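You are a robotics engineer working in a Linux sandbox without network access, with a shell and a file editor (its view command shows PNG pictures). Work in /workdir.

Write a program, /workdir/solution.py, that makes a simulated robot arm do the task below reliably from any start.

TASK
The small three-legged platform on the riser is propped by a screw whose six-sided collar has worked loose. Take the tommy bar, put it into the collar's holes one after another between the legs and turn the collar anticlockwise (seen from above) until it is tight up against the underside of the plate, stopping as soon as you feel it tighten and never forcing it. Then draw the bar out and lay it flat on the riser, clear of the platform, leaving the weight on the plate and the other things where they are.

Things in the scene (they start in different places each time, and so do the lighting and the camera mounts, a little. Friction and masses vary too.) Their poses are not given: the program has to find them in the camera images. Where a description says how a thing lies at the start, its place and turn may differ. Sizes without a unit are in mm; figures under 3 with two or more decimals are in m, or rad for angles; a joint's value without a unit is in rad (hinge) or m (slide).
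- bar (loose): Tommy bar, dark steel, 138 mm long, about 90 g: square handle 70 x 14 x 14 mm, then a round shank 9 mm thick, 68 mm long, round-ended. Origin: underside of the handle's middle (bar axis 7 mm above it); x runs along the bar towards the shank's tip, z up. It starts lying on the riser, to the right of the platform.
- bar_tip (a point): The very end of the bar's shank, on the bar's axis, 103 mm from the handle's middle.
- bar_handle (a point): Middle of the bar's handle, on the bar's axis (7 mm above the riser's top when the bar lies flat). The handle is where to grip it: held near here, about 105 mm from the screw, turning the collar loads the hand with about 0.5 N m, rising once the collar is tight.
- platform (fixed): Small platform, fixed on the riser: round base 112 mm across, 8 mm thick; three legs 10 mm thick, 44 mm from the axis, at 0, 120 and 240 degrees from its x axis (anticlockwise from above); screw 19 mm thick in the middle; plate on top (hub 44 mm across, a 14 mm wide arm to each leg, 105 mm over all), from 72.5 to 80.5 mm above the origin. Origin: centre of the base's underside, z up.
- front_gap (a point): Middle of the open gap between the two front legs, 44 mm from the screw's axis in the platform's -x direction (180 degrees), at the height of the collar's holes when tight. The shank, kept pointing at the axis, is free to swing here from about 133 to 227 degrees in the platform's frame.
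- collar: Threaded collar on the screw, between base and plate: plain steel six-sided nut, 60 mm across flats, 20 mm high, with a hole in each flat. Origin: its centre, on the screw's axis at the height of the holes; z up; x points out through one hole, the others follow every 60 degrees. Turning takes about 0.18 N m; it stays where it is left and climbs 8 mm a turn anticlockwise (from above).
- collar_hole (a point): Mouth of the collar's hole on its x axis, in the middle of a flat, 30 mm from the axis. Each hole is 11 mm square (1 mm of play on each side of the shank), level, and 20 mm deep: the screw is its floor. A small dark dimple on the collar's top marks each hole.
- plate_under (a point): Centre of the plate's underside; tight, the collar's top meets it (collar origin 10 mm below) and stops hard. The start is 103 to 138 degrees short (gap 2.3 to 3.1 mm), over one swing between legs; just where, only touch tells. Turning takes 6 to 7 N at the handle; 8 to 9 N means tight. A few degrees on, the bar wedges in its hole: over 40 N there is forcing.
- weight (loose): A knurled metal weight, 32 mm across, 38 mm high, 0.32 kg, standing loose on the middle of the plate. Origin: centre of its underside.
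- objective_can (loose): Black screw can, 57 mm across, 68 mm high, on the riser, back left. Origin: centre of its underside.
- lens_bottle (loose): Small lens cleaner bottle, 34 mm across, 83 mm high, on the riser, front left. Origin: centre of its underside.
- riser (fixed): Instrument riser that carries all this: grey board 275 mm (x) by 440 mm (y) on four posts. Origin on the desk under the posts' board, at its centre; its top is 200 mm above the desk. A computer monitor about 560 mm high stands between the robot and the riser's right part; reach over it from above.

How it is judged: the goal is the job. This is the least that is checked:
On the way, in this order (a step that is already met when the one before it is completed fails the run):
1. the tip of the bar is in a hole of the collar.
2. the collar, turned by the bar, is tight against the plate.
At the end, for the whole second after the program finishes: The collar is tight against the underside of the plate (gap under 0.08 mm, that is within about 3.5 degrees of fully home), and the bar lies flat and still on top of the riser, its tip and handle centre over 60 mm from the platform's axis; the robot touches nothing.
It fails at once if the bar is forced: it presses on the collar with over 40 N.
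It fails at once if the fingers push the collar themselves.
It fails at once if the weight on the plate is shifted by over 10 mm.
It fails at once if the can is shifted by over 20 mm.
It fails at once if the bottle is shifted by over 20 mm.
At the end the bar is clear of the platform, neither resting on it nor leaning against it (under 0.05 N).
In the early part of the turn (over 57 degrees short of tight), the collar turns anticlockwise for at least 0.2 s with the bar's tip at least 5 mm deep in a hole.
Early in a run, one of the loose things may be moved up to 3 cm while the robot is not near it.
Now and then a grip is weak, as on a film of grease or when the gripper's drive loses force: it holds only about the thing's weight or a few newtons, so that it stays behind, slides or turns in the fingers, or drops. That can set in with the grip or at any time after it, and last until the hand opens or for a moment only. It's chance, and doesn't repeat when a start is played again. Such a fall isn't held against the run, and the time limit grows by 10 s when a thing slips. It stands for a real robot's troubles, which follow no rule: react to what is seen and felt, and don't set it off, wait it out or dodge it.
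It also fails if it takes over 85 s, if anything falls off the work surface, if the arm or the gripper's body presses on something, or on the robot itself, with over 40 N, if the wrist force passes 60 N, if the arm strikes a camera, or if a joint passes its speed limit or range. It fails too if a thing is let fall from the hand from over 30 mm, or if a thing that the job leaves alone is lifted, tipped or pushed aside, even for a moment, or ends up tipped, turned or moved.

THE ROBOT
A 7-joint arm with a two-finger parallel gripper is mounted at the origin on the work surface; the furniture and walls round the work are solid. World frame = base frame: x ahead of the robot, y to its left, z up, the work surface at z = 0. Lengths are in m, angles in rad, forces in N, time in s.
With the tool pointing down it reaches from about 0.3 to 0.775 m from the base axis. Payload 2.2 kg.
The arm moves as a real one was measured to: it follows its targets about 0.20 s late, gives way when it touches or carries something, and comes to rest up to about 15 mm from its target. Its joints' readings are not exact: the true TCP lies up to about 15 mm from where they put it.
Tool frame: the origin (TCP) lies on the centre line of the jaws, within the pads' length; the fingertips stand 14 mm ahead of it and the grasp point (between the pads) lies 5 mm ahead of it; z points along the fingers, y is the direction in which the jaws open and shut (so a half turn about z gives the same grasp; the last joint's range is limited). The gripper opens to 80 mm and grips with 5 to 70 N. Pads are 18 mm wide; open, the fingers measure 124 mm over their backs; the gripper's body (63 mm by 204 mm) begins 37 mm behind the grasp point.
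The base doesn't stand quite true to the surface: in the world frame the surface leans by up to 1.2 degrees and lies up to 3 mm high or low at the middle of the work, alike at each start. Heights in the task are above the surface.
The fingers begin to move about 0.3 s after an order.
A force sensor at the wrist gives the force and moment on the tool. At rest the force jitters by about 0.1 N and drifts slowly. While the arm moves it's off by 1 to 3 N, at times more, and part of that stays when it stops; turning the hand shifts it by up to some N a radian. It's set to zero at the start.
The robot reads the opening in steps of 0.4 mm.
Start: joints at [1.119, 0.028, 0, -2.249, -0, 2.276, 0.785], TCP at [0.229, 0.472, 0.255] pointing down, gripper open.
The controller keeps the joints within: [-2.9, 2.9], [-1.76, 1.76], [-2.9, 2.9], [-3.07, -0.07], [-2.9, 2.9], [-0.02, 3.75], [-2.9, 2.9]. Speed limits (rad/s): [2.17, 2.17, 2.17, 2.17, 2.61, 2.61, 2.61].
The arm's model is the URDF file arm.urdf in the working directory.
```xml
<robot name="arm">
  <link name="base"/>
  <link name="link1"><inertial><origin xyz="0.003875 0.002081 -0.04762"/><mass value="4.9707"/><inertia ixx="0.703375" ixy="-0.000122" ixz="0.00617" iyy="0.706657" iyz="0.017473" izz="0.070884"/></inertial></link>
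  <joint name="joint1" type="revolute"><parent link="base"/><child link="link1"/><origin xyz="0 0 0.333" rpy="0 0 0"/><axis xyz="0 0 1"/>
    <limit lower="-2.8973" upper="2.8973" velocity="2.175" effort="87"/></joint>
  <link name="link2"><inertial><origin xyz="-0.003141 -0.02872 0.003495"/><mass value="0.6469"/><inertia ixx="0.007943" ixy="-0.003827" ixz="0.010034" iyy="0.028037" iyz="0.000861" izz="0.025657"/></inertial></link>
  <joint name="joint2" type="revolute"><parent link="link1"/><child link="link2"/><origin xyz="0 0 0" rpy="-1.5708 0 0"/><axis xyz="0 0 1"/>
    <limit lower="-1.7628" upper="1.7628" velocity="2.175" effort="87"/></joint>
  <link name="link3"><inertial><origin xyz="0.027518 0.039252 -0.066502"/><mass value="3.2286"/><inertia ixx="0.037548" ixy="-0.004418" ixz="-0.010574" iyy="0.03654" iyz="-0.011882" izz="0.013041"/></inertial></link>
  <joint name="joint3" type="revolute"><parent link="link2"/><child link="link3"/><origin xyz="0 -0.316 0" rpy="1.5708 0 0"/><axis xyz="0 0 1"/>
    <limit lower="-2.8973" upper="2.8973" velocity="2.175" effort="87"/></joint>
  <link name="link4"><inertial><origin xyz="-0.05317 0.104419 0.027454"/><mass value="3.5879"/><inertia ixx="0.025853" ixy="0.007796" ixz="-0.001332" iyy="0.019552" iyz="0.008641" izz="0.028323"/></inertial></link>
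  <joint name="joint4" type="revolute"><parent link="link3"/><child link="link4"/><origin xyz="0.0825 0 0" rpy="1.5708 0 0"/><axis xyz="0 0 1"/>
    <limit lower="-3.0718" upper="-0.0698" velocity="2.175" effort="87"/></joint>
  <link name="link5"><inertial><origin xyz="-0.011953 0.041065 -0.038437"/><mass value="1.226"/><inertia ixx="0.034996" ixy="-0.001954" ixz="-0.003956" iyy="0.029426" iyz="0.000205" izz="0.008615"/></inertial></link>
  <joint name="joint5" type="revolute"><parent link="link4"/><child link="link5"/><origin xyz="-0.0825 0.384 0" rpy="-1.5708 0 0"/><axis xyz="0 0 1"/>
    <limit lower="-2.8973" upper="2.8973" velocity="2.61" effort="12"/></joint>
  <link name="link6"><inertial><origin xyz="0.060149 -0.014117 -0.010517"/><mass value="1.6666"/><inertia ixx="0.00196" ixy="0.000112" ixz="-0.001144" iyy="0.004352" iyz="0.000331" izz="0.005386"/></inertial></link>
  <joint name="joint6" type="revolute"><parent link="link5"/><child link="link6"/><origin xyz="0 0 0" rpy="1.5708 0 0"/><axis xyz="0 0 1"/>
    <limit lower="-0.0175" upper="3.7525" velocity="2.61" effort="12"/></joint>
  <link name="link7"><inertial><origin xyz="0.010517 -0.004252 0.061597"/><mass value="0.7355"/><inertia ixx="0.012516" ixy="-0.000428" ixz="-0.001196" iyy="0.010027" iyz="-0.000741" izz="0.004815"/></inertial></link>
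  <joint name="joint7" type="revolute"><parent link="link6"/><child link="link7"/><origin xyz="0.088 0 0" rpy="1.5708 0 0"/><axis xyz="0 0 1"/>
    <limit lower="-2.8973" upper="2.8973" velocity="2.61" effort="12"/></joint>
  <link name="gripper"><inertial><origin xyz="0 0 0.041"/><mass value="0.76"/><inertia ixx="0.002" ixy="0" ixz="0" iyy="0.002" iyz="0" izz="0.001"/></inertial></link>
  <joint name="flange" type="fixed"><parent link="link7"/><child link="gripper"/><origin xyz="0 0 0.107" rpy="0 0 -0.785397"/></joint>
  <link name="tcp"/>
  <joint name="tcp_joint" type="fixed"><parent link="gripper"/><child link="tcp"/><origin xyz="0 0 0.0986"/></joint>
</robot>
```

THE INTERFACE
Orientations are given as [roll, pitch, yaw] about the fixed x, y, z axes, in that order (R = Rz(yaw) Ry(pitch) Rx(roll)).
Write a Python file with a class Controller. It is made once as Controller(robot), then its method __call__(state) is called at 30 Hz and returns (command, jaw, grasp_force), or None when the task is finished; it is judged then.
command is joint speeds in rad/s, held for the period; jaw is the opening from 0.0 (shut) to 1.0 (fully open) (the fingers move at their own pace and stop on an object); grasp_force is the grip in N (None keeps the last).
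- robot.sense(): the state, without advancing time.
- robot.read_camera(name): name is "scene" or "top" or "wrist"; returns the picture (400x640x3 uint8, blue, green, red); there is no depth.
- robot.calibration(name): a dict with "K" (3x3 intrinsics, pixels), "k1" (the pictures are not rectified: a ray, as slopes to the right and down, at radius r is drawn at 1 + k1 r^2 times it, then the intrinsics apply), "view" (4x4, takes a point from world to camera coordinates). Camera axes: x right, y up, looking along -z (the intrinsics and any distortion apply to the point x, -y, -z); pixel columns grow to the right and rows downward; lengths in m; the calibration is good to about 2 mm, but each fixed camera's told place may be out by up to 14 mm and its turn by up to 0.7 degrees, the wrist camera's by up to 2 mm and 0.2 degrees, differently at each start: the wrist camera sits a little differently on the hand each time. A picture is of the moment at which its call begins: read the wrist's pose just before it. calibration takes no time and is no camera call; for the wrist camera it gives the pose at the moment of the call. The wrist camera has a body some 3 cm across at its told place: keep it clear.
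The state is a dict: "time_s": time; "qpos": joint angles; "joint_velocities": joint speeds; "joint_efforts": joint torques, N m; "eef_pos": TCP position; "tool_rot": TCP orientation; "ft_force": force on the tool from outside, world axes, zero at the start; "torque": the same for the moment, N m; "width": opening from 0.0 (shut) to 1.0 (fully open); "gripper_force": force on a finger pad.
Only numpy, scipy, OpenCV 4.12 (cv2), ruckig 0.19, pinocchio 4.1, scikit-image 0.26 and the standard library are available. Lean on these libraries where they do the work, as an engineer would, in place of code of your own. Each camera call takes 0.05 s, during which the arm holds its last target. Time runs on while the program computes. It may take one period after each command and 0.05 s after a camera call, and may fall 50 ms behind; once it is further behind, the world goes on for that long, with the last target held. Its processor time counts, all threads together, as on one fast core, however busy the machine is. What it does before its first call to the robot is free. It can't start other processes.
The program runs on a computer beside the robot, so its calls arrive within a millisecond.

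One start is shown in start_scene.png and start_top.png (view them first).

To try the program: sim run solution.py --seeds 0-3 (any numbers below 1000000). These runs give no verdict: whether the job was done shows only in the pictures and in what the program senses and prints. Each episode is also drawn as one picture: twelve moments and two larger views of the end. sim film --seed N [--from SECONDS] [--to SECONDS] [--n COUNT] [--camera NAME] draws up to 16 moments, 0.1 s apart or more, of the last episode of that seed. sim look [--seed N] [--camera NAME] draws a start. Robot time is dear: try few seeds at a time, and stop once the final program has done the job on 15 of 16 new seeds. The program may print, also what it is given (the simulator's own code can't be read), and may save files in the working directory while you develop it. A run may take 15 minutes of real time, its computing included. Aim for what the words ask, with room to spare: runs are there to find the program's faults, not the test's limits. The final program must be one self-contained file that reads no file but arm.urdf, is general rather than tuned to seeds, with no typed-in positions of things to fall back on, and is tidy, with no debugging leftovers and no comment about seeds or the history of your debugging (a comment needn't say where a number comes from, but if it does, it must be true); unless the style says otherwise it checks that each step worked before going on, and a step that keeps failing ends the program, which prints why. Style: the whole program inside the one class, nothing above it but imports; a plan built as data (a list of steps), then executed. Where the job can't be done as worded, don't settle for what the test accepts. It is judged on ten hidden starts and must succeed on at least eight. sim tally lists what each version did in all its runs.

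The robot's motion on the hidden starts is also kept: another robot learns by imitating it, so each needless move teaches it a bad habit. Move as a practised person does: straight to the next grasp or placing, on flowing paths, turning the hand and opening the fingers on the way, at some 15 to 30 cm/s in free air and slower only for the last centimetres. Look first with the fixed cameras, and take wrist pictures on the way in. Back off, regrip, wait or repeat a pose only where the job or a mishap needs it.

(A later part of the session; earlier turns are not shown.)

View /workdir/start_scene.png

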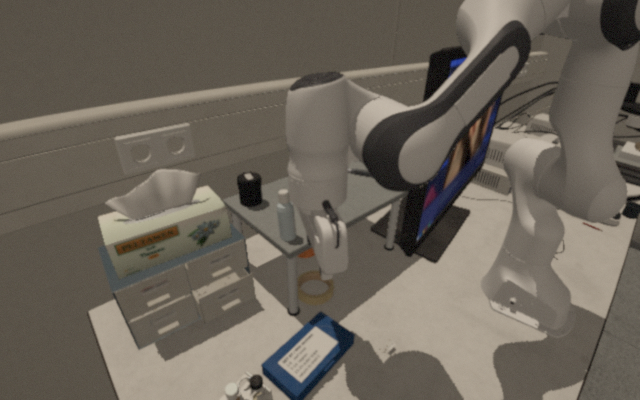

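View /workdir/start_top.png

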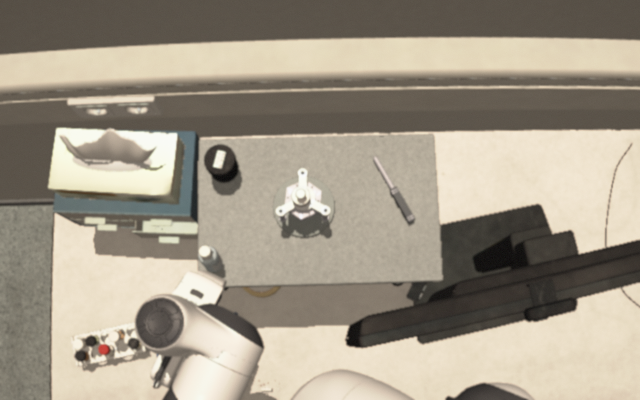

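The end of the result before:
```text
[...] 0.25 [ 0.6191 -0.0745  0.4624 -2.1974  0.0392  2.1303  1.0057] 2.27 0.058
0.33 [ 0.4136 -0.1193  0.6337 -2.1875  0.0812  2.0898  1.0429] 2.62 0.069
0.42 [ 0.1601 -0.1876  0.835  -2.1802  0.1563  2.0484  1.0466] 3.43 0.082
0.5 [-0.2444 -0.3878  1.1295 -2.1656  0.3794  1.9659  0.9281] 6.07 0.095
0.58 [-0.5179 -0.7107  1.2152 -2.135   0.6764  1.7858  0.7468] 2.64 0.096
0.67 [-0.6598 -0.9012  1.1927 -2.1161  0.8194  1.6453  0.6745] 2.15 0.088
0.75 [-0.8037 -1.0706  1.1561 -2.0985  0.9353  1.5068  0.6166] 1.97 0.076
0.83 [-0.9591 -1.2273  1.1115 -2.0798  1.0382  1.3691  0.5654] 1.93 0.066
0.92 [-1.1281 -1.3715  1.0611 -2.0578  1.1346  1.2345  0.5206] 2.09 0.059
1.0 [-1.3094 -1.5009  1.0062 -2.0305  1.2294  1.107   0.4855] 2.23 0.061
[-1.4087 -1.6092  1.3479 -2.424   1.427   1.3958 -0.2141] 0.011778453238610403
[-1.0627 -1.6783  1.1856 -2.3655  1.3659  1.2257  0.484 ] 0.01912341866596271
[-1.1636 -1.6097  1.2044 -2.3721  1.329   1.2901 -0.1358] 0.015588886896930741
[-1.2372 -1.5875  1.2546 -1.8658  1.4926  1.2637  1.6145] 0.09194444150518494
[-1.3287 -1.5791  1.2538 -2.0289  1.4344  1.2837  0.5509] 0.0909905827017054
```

```bash
cd /workdir; cat > dev/ex1.py <<'E'
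import numpy as np, cv2, pickle, time
import pinocchio as pin
from ruckig import Ruckig, InputParameter, OutputParameter, Result, Synchronization
from scipy.spatial.transform import Rotation as Ro
class Controller:
    DT=1/30
    def __init__(s, robot):
        s.r=robot; s.m=pin.buildModelFromUrdf('arm.urdf'); s.D=s.m.createData(); s.F=s.m.getFrameId('tcp')
        s.g=None; s.log=[]; s.pics=[]; s.jaw=1.
    def __call__(s, st):
        s.st=st
        if s.g is None: s.g=s.run()
        c=next(s.g,None)
        if c is None: pickle.dump((s.log,s.pics),open('/workdir/dev/ex1.pkl','wb'))
        return c
    def ik(s,x):
        p=x[:3];R=Ro.from_euler('ZYX',[x[3],-x[5],np.pi]).as_matrix();u=x[4]
        qr=s.q0.copy(); qr[0]+=(-1.3-qr[0])*u; qr[1]+=(-1.55-qr[1])*u*u; qr[2:]=s.q[2:]
        w=np.array([1,3,1e-3,1e-3,1e-3,1e-3,1e-3]);q=s.q.copy()
        for i in range(4):
            J=pin.computeFrameJacobian(s.m,s.D,q,s.F,pin.LOCAL_WORLD_ALIGNED);pin.framesForwardKinematics(s.m,s.D,q);T=s.D.oMf[s.F]
            e=np.r_[p-T.translation,pin.log3(R@T.rotation.T)];d=(qr-q)*.5;Jw=J/w
            q=q+d+Jw.T@np.linalg.solve(Jw@J.T+1e-8*np.eye(6),e-J@d)
        return q
    def step(s):
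        res=s.otg.update(s.i,s.o);s.o.pass_to_input(s.i);x=np.array(s.o.new_position)
        v=(s.ik(x)-s.q)/s.DT; v/=max(1,np.abs(v).max()/1.8); s.q=s.q+v*s.DT
        s.log.append((s.st,s.q.copy(),x))
        yield v,s.jaw,40
        return res==Result.Finished
    def go(s,x,v=.25,blend=0,snap=0):
        s.i.target_position=list(x);s.i.max_velocity=[v,v,v,1.2,.55,1.];k=0
        while not (yield from s.step()):
            k+=1
            if snap and k%snap==0: s.snap(['wrist'])
            if blend and np.linalg.norm(np.array(s.o.new_position[:3])-x[:3])<blend: break
    def wait(s,t):
        for _ in range(int(t*30)): yield from s.step()
    def snap(s,names=('wrist','top','scene')):
        for n in names:
            st=s.r.sense();c=s.r.calibration(n);s.pics.append((n,st,c,s.r.read_camera(n)))
    def run(s):
        s.q0=s.st['qpos'].copy();s.q=s.q0.copy()
        s.otg=Ruckig(6,s.DT);s.i=InputParameter(6);s.o=OutputParameter(6)
        s.i.current_position=[*s.st['eef_pos'],s.st['tool_rot'][2],0,0]
        s.i.max_acceleration=[.7,.7,.7,3,1.5,3];s.i.max_jerk=[4,4,4,20,8,20]
        p=s.st['eef_pos']
        s.snap(['top'])
        yield from s.go([p[0],p[1],.38,.9,.35,0],blend=.06)
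        yield from s.go([.40,.27,.38,0,1,0])
        yield from s.wait(1);s.snap()
        yield from s.go([.43,.18,.36,0.2,1,0],.1)
        yield from s.wait(.7);s.snap()
        yield from s.go([.45,.095,.30,0.29,1,0],.06)
        yield from s.wait(.7);s.snap()
        yield from s.go([.445,.092,.24,0.29,1,0],.06)
        yield from s.wait(.7);s.snap()
        yield from s.go([.42,.15,.36,0.1,1,0],.15,blend=.02)
        yield from s.go([.38,.27,.34,0,1,0],.15,snap=10)
        yield from s.wait(.7);s.snap()
        yield from s.go([.37,.32,.28,-.4,1,0],.15)
        yield from s.wait(.7);s.snap()
        yield from s.go([.40,.27,.275,0,1,0],.05)
        yield from s.wait(.7);s.snap()
        yield from s.go([.37,.29,.275,-.2,1,0.25],.05)
        yield from s.wait(.7);s.snap()
E
sim run dev/ex1.py --seeds 0-0; ls pics | grep -v look
```

```text
seed 0: ran (20.2 s)
  peaks (forces smoothed over 0.04 s; joint_speed as a share of its limit): {'wrist_N': 2.26, 'joint_speed': 0.69}
seed 0 drawn, picture: /workdir/pics/film_2_0.png
1 run
film_2_0.png
```

```bash
cd /workdir; cat > dev/a1.py <<'E'
from dev.col import *
import matplotlib; matplotlib.use('Agg')
import matplotlib.pyplot as plt
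log,pics=pickle.load(open('dev/ex1.pkl','rb'))
t=np.array([l[0]['time_s'] for l in log]);g=lambda k:np.array([l[0][k] for l in log]);qc=np.array([l[1] for l in log]);x=np.array([l[2] for l in log])
f,a=plt.subplots(6,figsize=(18,16),sharex=True)
a[0].plot(t,g('eef_pos'));a[0].plot(t,x[:,:3],':');a[1].plot(t[6:],(g('eef_pos')[6:]-x[:-6,:3])*1e3);a[2].plot(t[6:],g('qpos')[6:]-qc[:-6]);a[2].legend(range(1,8));a[3].plot(t,g('ft_force'));a[4].plot(t,g('torque'));a[5].plot(t,[clr(q).min() for q in g('qpos')])
for b in a:b.grid()
plt.tight_layout();plt.savefig('dev/t.png',dpi=90)
W=[p for p in pics if p[0]=='wrist'];print(len(W))
ims=[np.uint8(255*(p[3]/255)**.7) for p in W];ims+=[ims[0]*0]*(12-len(ims))
cv2.imwrite('dev/w.png',np.vstack([np.hstack(ims[i:i+3]) for i in range(0,12,3)]))
ims=[p[3] for p in pics if p[0]!='wrist'][1:]
cv2.imwrite('dev/s.png',np.vstack([np.hstack(ims[i:i+2]) for i in (0,6,12)]))
E
python -m dev.a1
```

```text
Traceback (most recent call last):
  File "/workdir/dev/a1.py", line 2, in <module>
    import matplotlib; matplotlib.use('Agg')
    ^^^^^^^^^^^^^^^^^
ModuleNotFoundError: No module named 'matplotlib'
```

```bash
cd /workdir; cat >> dev/u.py <<'E'
def plot(t,rows,fn='dev/t.png',W=1800,H=230):
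    cols=[(0,0,255),(0,160,0),(255,0,0),(0,170,200),(200,0,200),(200,170,0),(0,0,0)];out=[]
    for name,Y in rows:
        Y=np.array(Y,float).reshape(len(t),-1);im=np.full((H,W,3),255,np.uint8);lo,hi=np.nanmin(Y),np.nanmax(Y)+1e-9
        X=lambda a:70+(a-t[0])/(t[-1]-t[0])*(W-80);Yp=lambda y:H-15-(y-lo)/(hi-lo)*(H-25)
        st=10**np.floor(np.log10((hi-lo)/2));st*=2 if (hi-lo)/st>10 else 1
        for y in np.arange(np.ceil(lo/st)*st,hi,st):
            cv2.line(im,(70,int(Yp(y))),(W,int(Yp(y))),(220,)*3);cv2.putText(im,'%.3g'%(y if abs(y)>1e-9 else 0),(2,int(Yp(y))+4),0,.42,(0,0,0))
        for a in np.arange(np.ceil(t[0]),t[-1]):
            cv2.line(im,(int(X(a)),0),(int(X(a)),H),(220,)*3);cv2.putText(im,'%d'%a,(int(X(a)),H-2),0,.4,(0,0,0))
        for k in range(Y.shape[1]):
            ok=np.isfinite(Y[:,k]);cv2.polylines(im,[np.int32(np.c_[X(t),Yp(Y[:,k])][ok]*16)],False,cols[k%7],1,cv2.LINE_AA,4)
        cv2.putText(im,name,(80,16),0,.55,(0,0,0));out.append(im)
    cv2.imwrite(fn,np.vstack(out))
E
python - <<'E'
import re
s=open('dev/a1.py').read().split('\n')
s=[l for l in s if 'plt' not in l and 'matplotlib' not in l and not l.startswith(('a[0]','for b in'))]
s.insert(3,"sh=lambda a:np.vstack([a[:1]]*6+[a[:-6]]);plot(t,[('pos',g('eef_pos')),('err',(g('eef_pos')-sh(x[:,:3]))*1e3),('qerr',g('qpos')-sh(qc)),('F',g('ft_force')),('M',g('torque')),('clr',[clr(q).min() for q in g('qpos')])])")
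open('dev/a1.py','w').write('\n'.join(s))
E
python -m dev.a1
```

View /workdir/dev/t.png

View /workdir/dev/w.png

View /workdir/dev/s.png

```text
11
```

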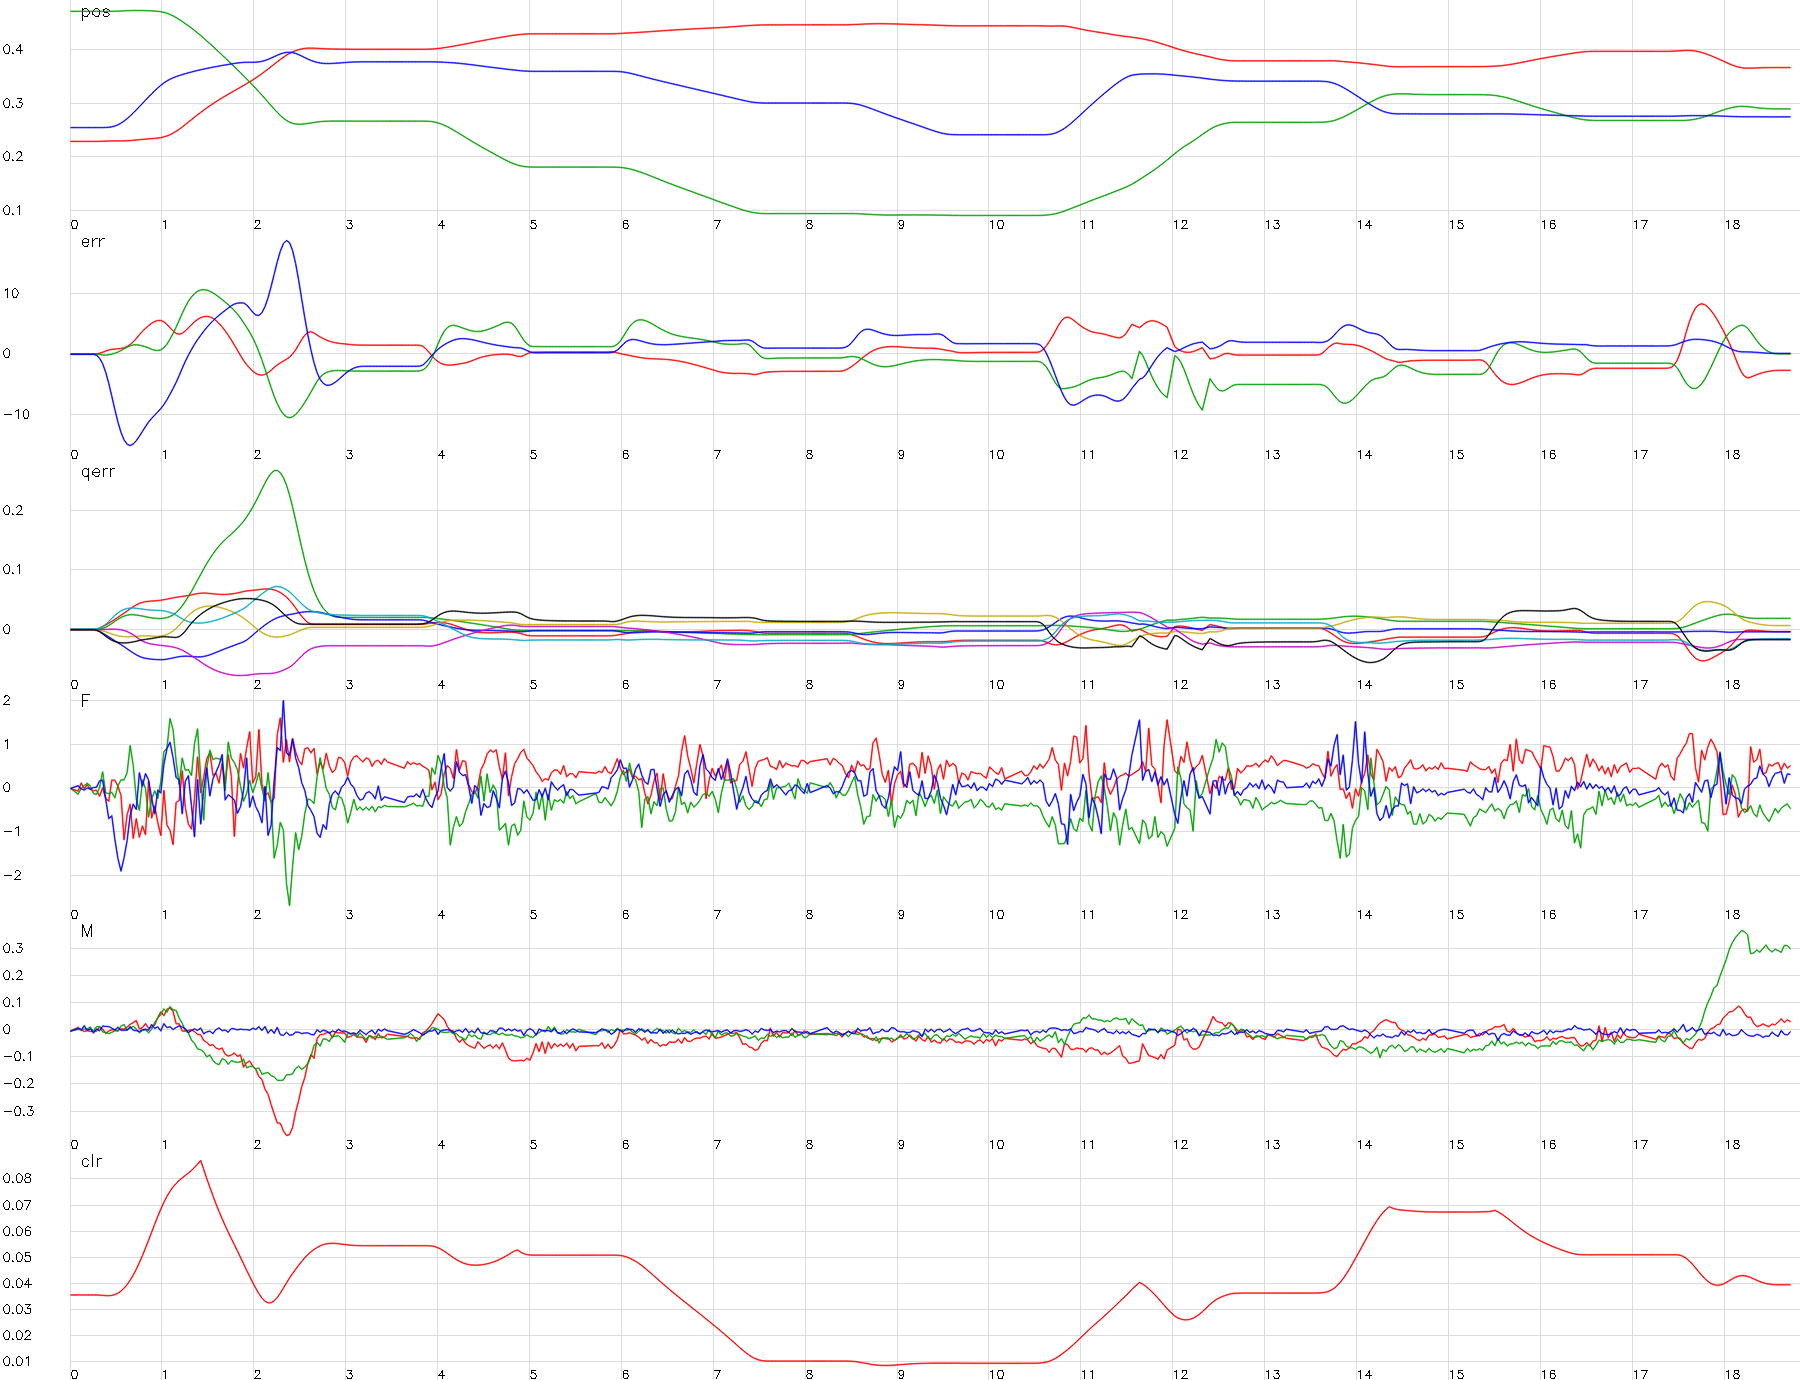

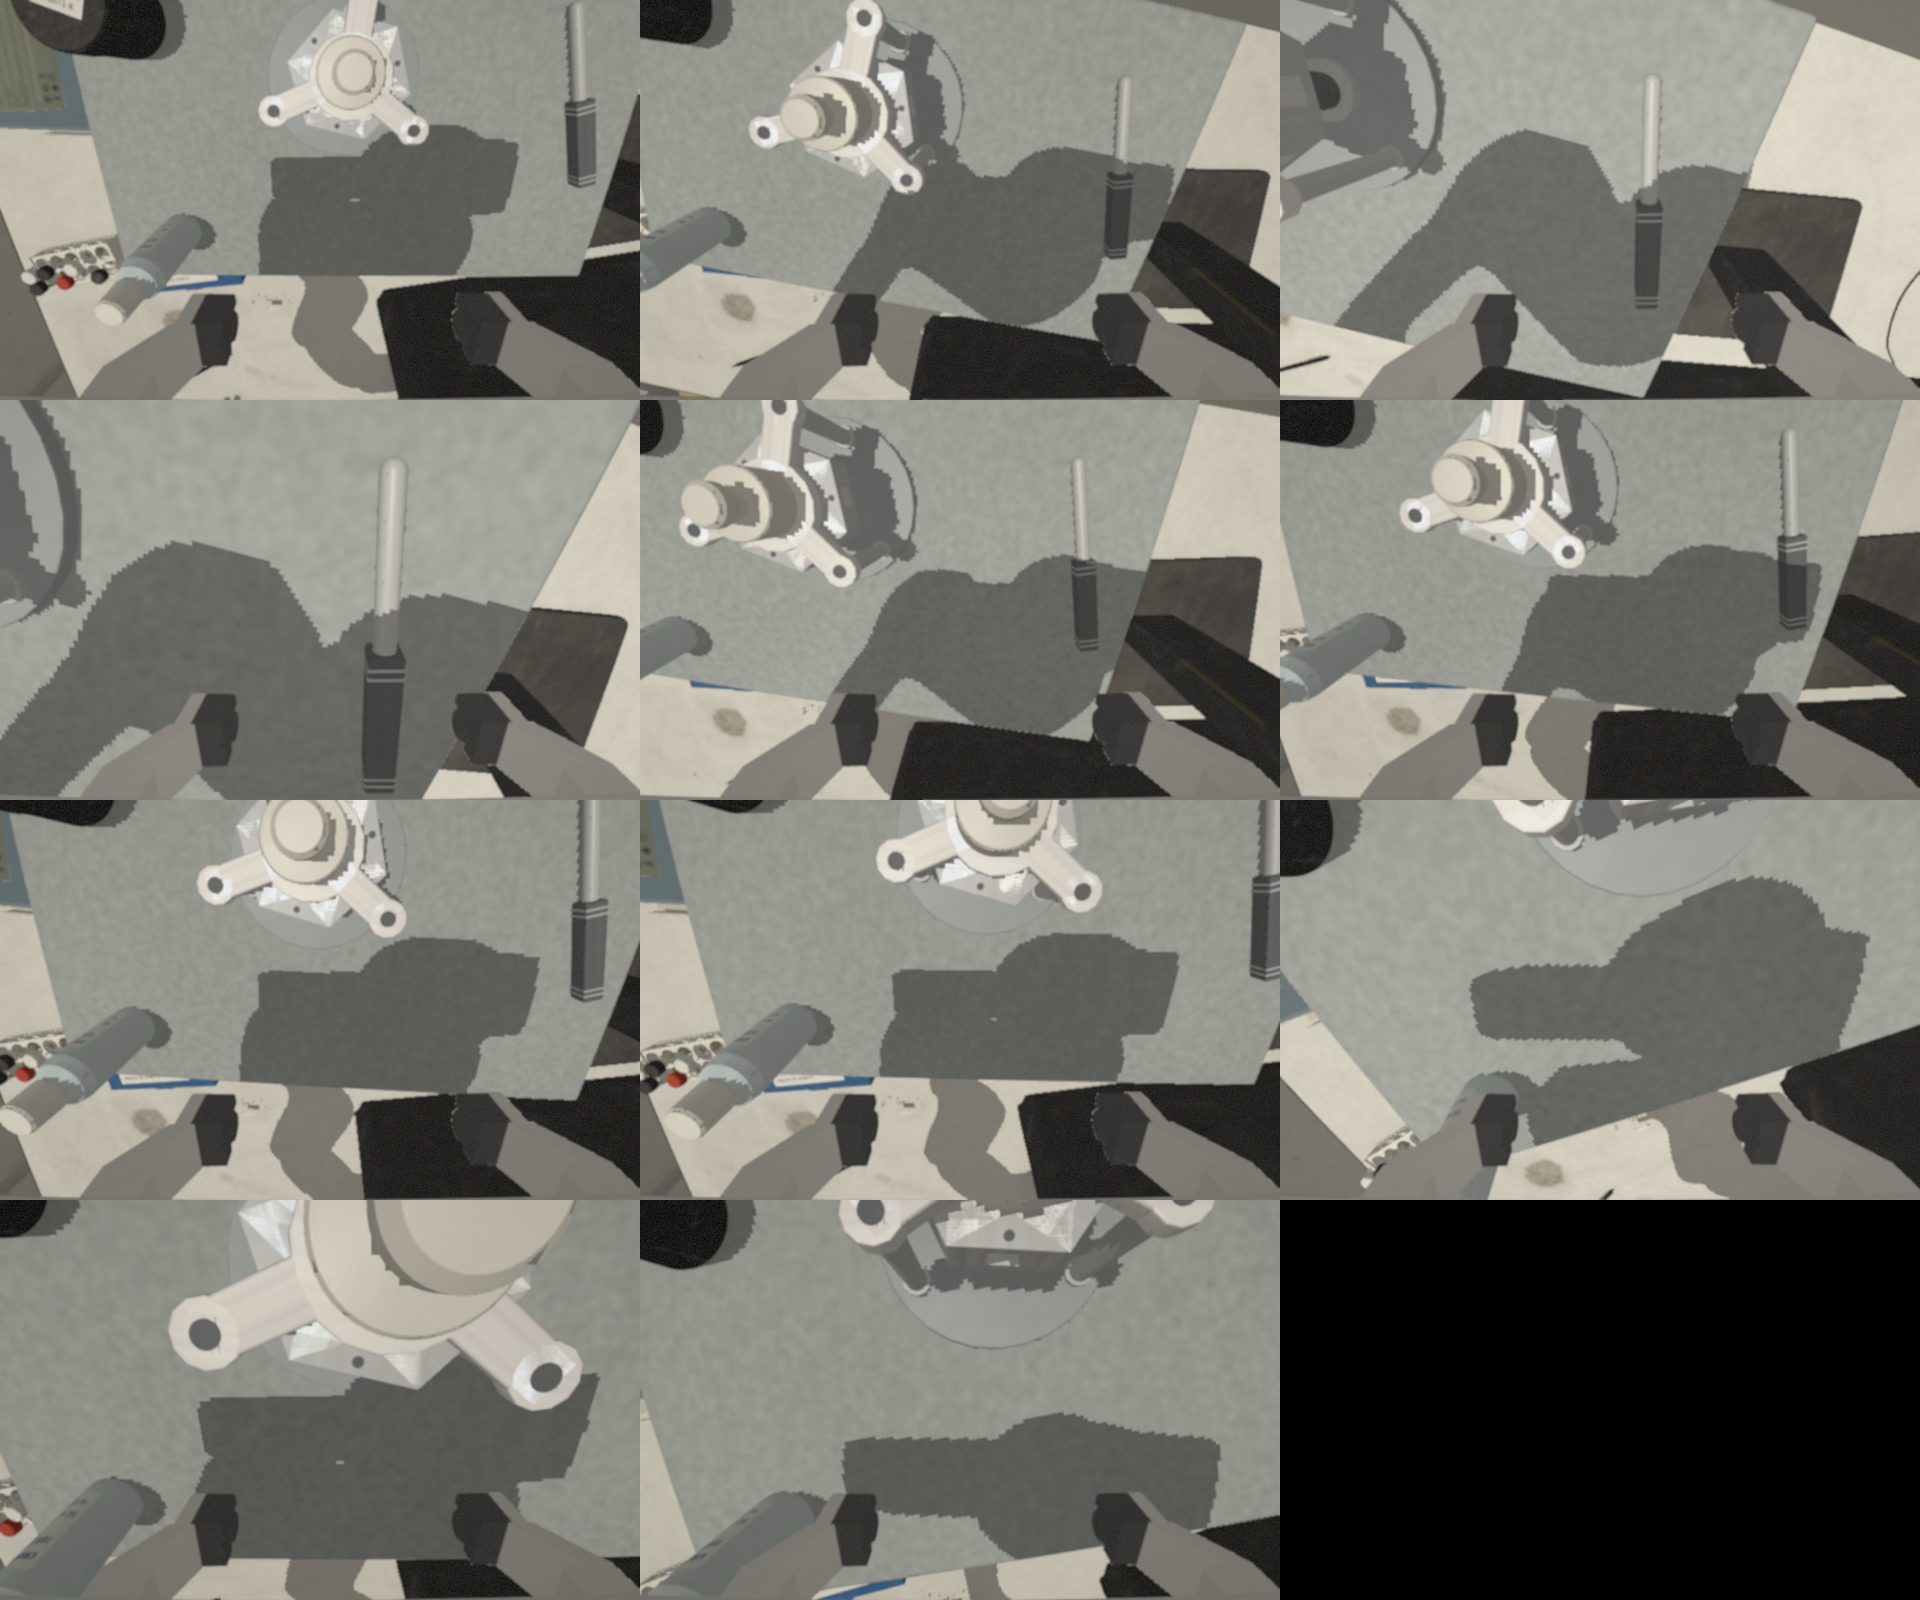

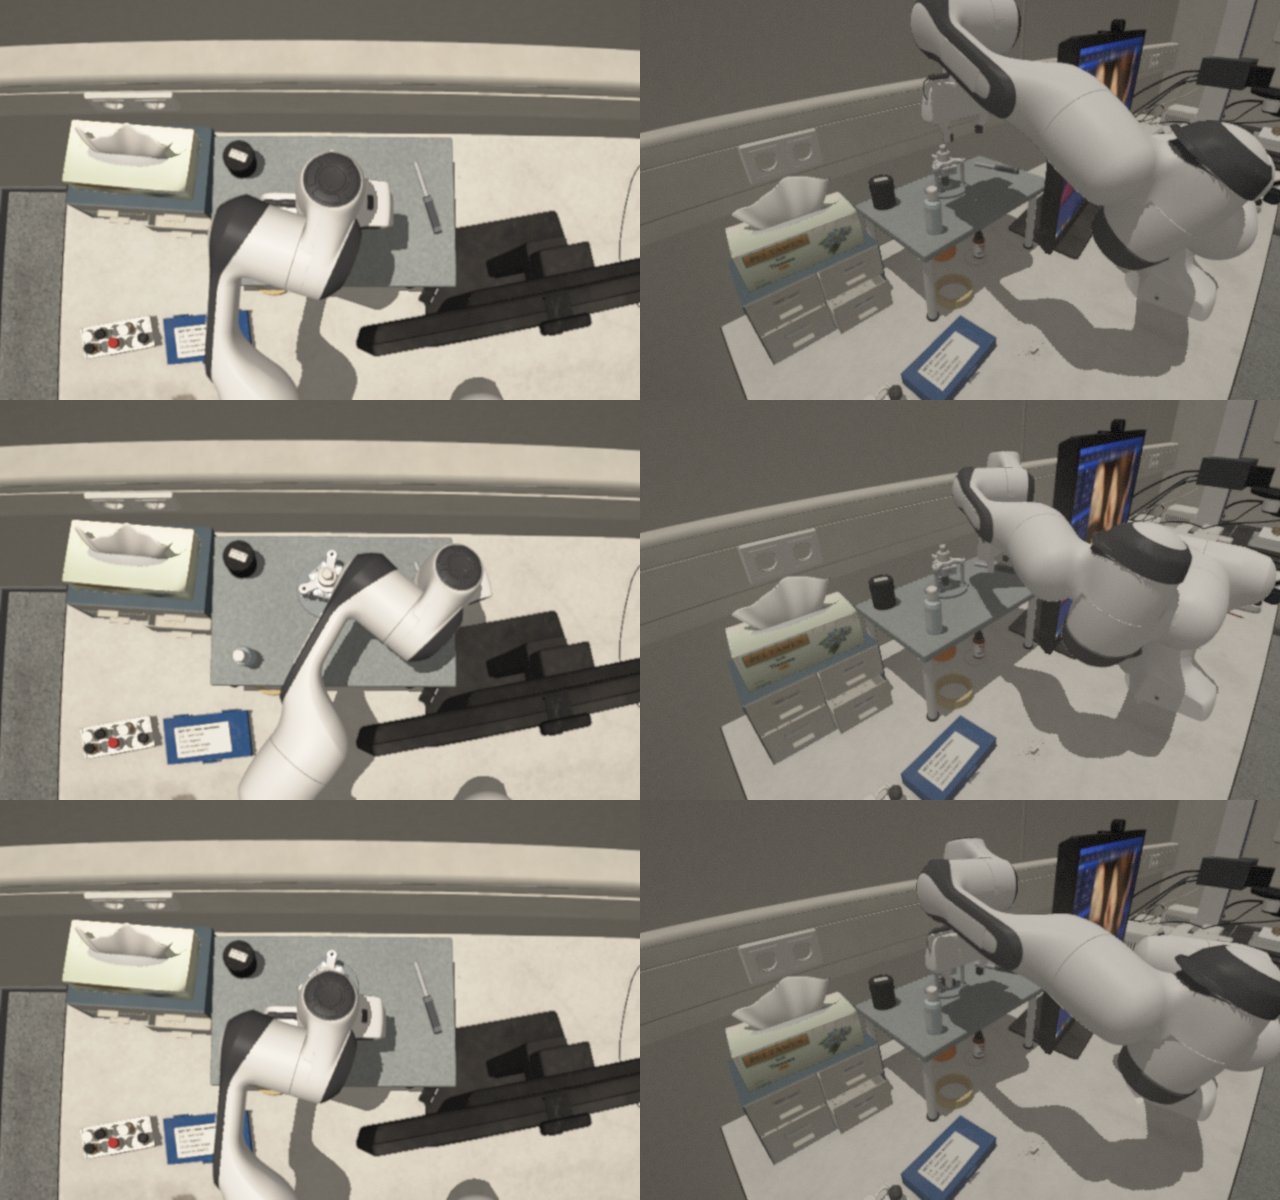

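```bash
cd /workdir; cat > dev/a2.py <<'E'
from dev.col import *
from scipy.optimize import least_squares
log,pics=pickle.load(open('dev/ex1.pkl','rb'))
t=np.array([l[0]['time_s'] for l in log]);g=lambda k:np.array([l[0][k] for l in log]);qc=np.array([l[1] for l in log]);q=g('qpos');v=g('joint_velocities')
print(np.unique(np.round(np.diff(t),3),return_counts=True))
tt=np.arange(t[0],t[-1],1/120)
tk=np.c_[t,t+1/30-1e-6].ravel()
rows=[]
for j in range(7):
    ck=np.c_[np.r_[q[0,j],qc[:-1,j]],qc[:,j]].ravel()
    def sim(p):
        c=np.interp(tt-p[0],tk,ck);x=q[0,j];o=[]
        for a in c:
            e=a-x;x+=(e-min(max(e,-p[2]),p[2]))/p[1]/120;o.append(x)
        return np.interp(t,tt+1/120,o)-q[:,j]
    r=least_squares(sim,[.05,.15,.008],x_scale=[.01,.01,.001],diff_step=1e-2,loss='soft_l1',f_scale=.001);print(j+1,r.x,r.fun.std())
    rows.append(('j%d'%(j+1),np.c_[np.interp(t-r.x[0],tk,ck)-q[:,j],r.fun,v[:,j]*.1].clip(-.05,.05)))
plot(t,rows,H=200)
print(q[95:110]);print(v[95:100])
W=[p for p in pics if p[0]=='wrist']
for p in W[:3]:
    T=np.eye(4);T[:3,:3]=Ro.from_euler('xyz',p[1]['tool_rot']).as_matrix();T[:3,3]=p[1]['eef_pos']
    print(np.linalg.inv(p[2]['view']@T))
cv2.imwrite('dev/w.png',np.vstack([np.hstack([cv2.resize(W[i][3][:200,x:x+300],None,fx=3,fy=3,interpolation=cv2.INTER_CUBIC) for i,x in r]) for r in (((0,200),(7,200)),((10,220),(1,80)))]))
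E
python -m dev.a2
```

View /workdir/dev/t.png

View /workdir/dev/w.png

```text
(array([0.033, 0.083, 0.183]), array([513,   4,   7]))
1 [0.1166 0.0949 0.0001] 0.009272137618113001
2 [0.0397 0.2843 0.0182] 0.00853456872520377
3 [0.0938 0.1144 0.0018] 0.00592214575742677
4 [0.2083 0.0047 0.0106] 0.007132186611782374
5 [0.079  0.1313 0.0274] 0.002910211395131551
6 [0.0859 0.1167 0.0168] 0.004057995817131402
7 [0.1107 0.0981 0.014 ] 0.00441640127405567
[[-1.2837 -1.5309  1.0143 -2.0692  1.2242  1.1102  0.4851]
 [-1.2837 -1.5309  1.0143 -2.0692  1.2242  1.1102  0.4851]
 [-1.2837 -1.5309  1.0143 -2.0692  1.2242  1.1102  0.4851]
 [-1.2837 -1.5309  1.0143 -2.0692  1.2242  1.1102  0.4851]
 [-1.2837 -1.5309  1.0143 -2.0692  1.2242  1.1102  0.4851]
 [-1.2837 -1.5309  1.0143 -2.0692  1.2242  1.1102  0.4851]
 [-1.2837 -1.5309  1.0143 -2.0692  1.2242  1.1102  0.4851]
 [-1.2837 -1.5309  1.0143 -2.0692  1.2242  1.1102  0.4851]
 [-1.2837 -1.5309  1.0143 -2.0692  1.2242  1.1102  0.4851]
 [-1.2837 -1.5309  1.0143 -2.0692  1.2242  1.1102  0.4851]
 [-1.2837 -1.5309  1.0143 -2.0692  1.2242  1.1102  0.4851]
 [-1.2837 -1.5309  1.0143 -2.0692  1.2242  1.1101  0.4851]
 [-1.2837 -1.5309  1.0143 -2.0692  1.2242  1.1102  0.4851]
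 [-1.2837 -1.5309  1.0143 -2.0692  1.2242  1.1102  0.4851]
 [-1.2838 -1.5309  1.0143 -2.0692  1.2242  1.1102  0.4843]]
[[-0.0013  0.0004  0.0011  0.0002 -0.0003 -0.0008 -0.0007]
 [ 0.0003 -0.0005 -0.0003  0.0008  0.     -0.0007 -0.0003]
 [-0.0003  0.0001  0.0001  0.0001 -0.0007 -0.0001  0.0006]
 [-0.0006  0.0002 -0.0003  0.0003  0.0003 -0.0001 -0.0004]
 [-0.0003 -0.0002  0.0002  0.0003 -0.0006  0.0006  0.0001]]
[[ 0.0006  0.9379  0.3468  0.0759]
 [ 1.     -0.0005 -0.0002 -0.009 ]
 [-0.      0.3468 -0.9379 -0.0781]
 [ 0.      0.      0.      1.    ]]
[[ 0.0006  0.9379  0.3468  0.0759]
 [ 1.     -0.0005 -0.0002 -0.009 ]
 [-0.      0.3468 -0.9379 -0.0781]
 [ 0.      0.      0.      1.    ]]
[[ 0.0006  0.9379  0.3468  0.0759]
 [ 1.     -0.0005 -0.0002 -0.009 ]
 [-0.      0.3468 -0.9379 -0.0781]
 [ 0.      0.      0.      1.    ]]
/workdir/dev/a2.py:14: RuntimeWarning: overflow encountered in scalar divide
  e=a-x;x+=(e-min(max(e,-p[2]),p[2]))/p[1]/120;o.append(x)
```

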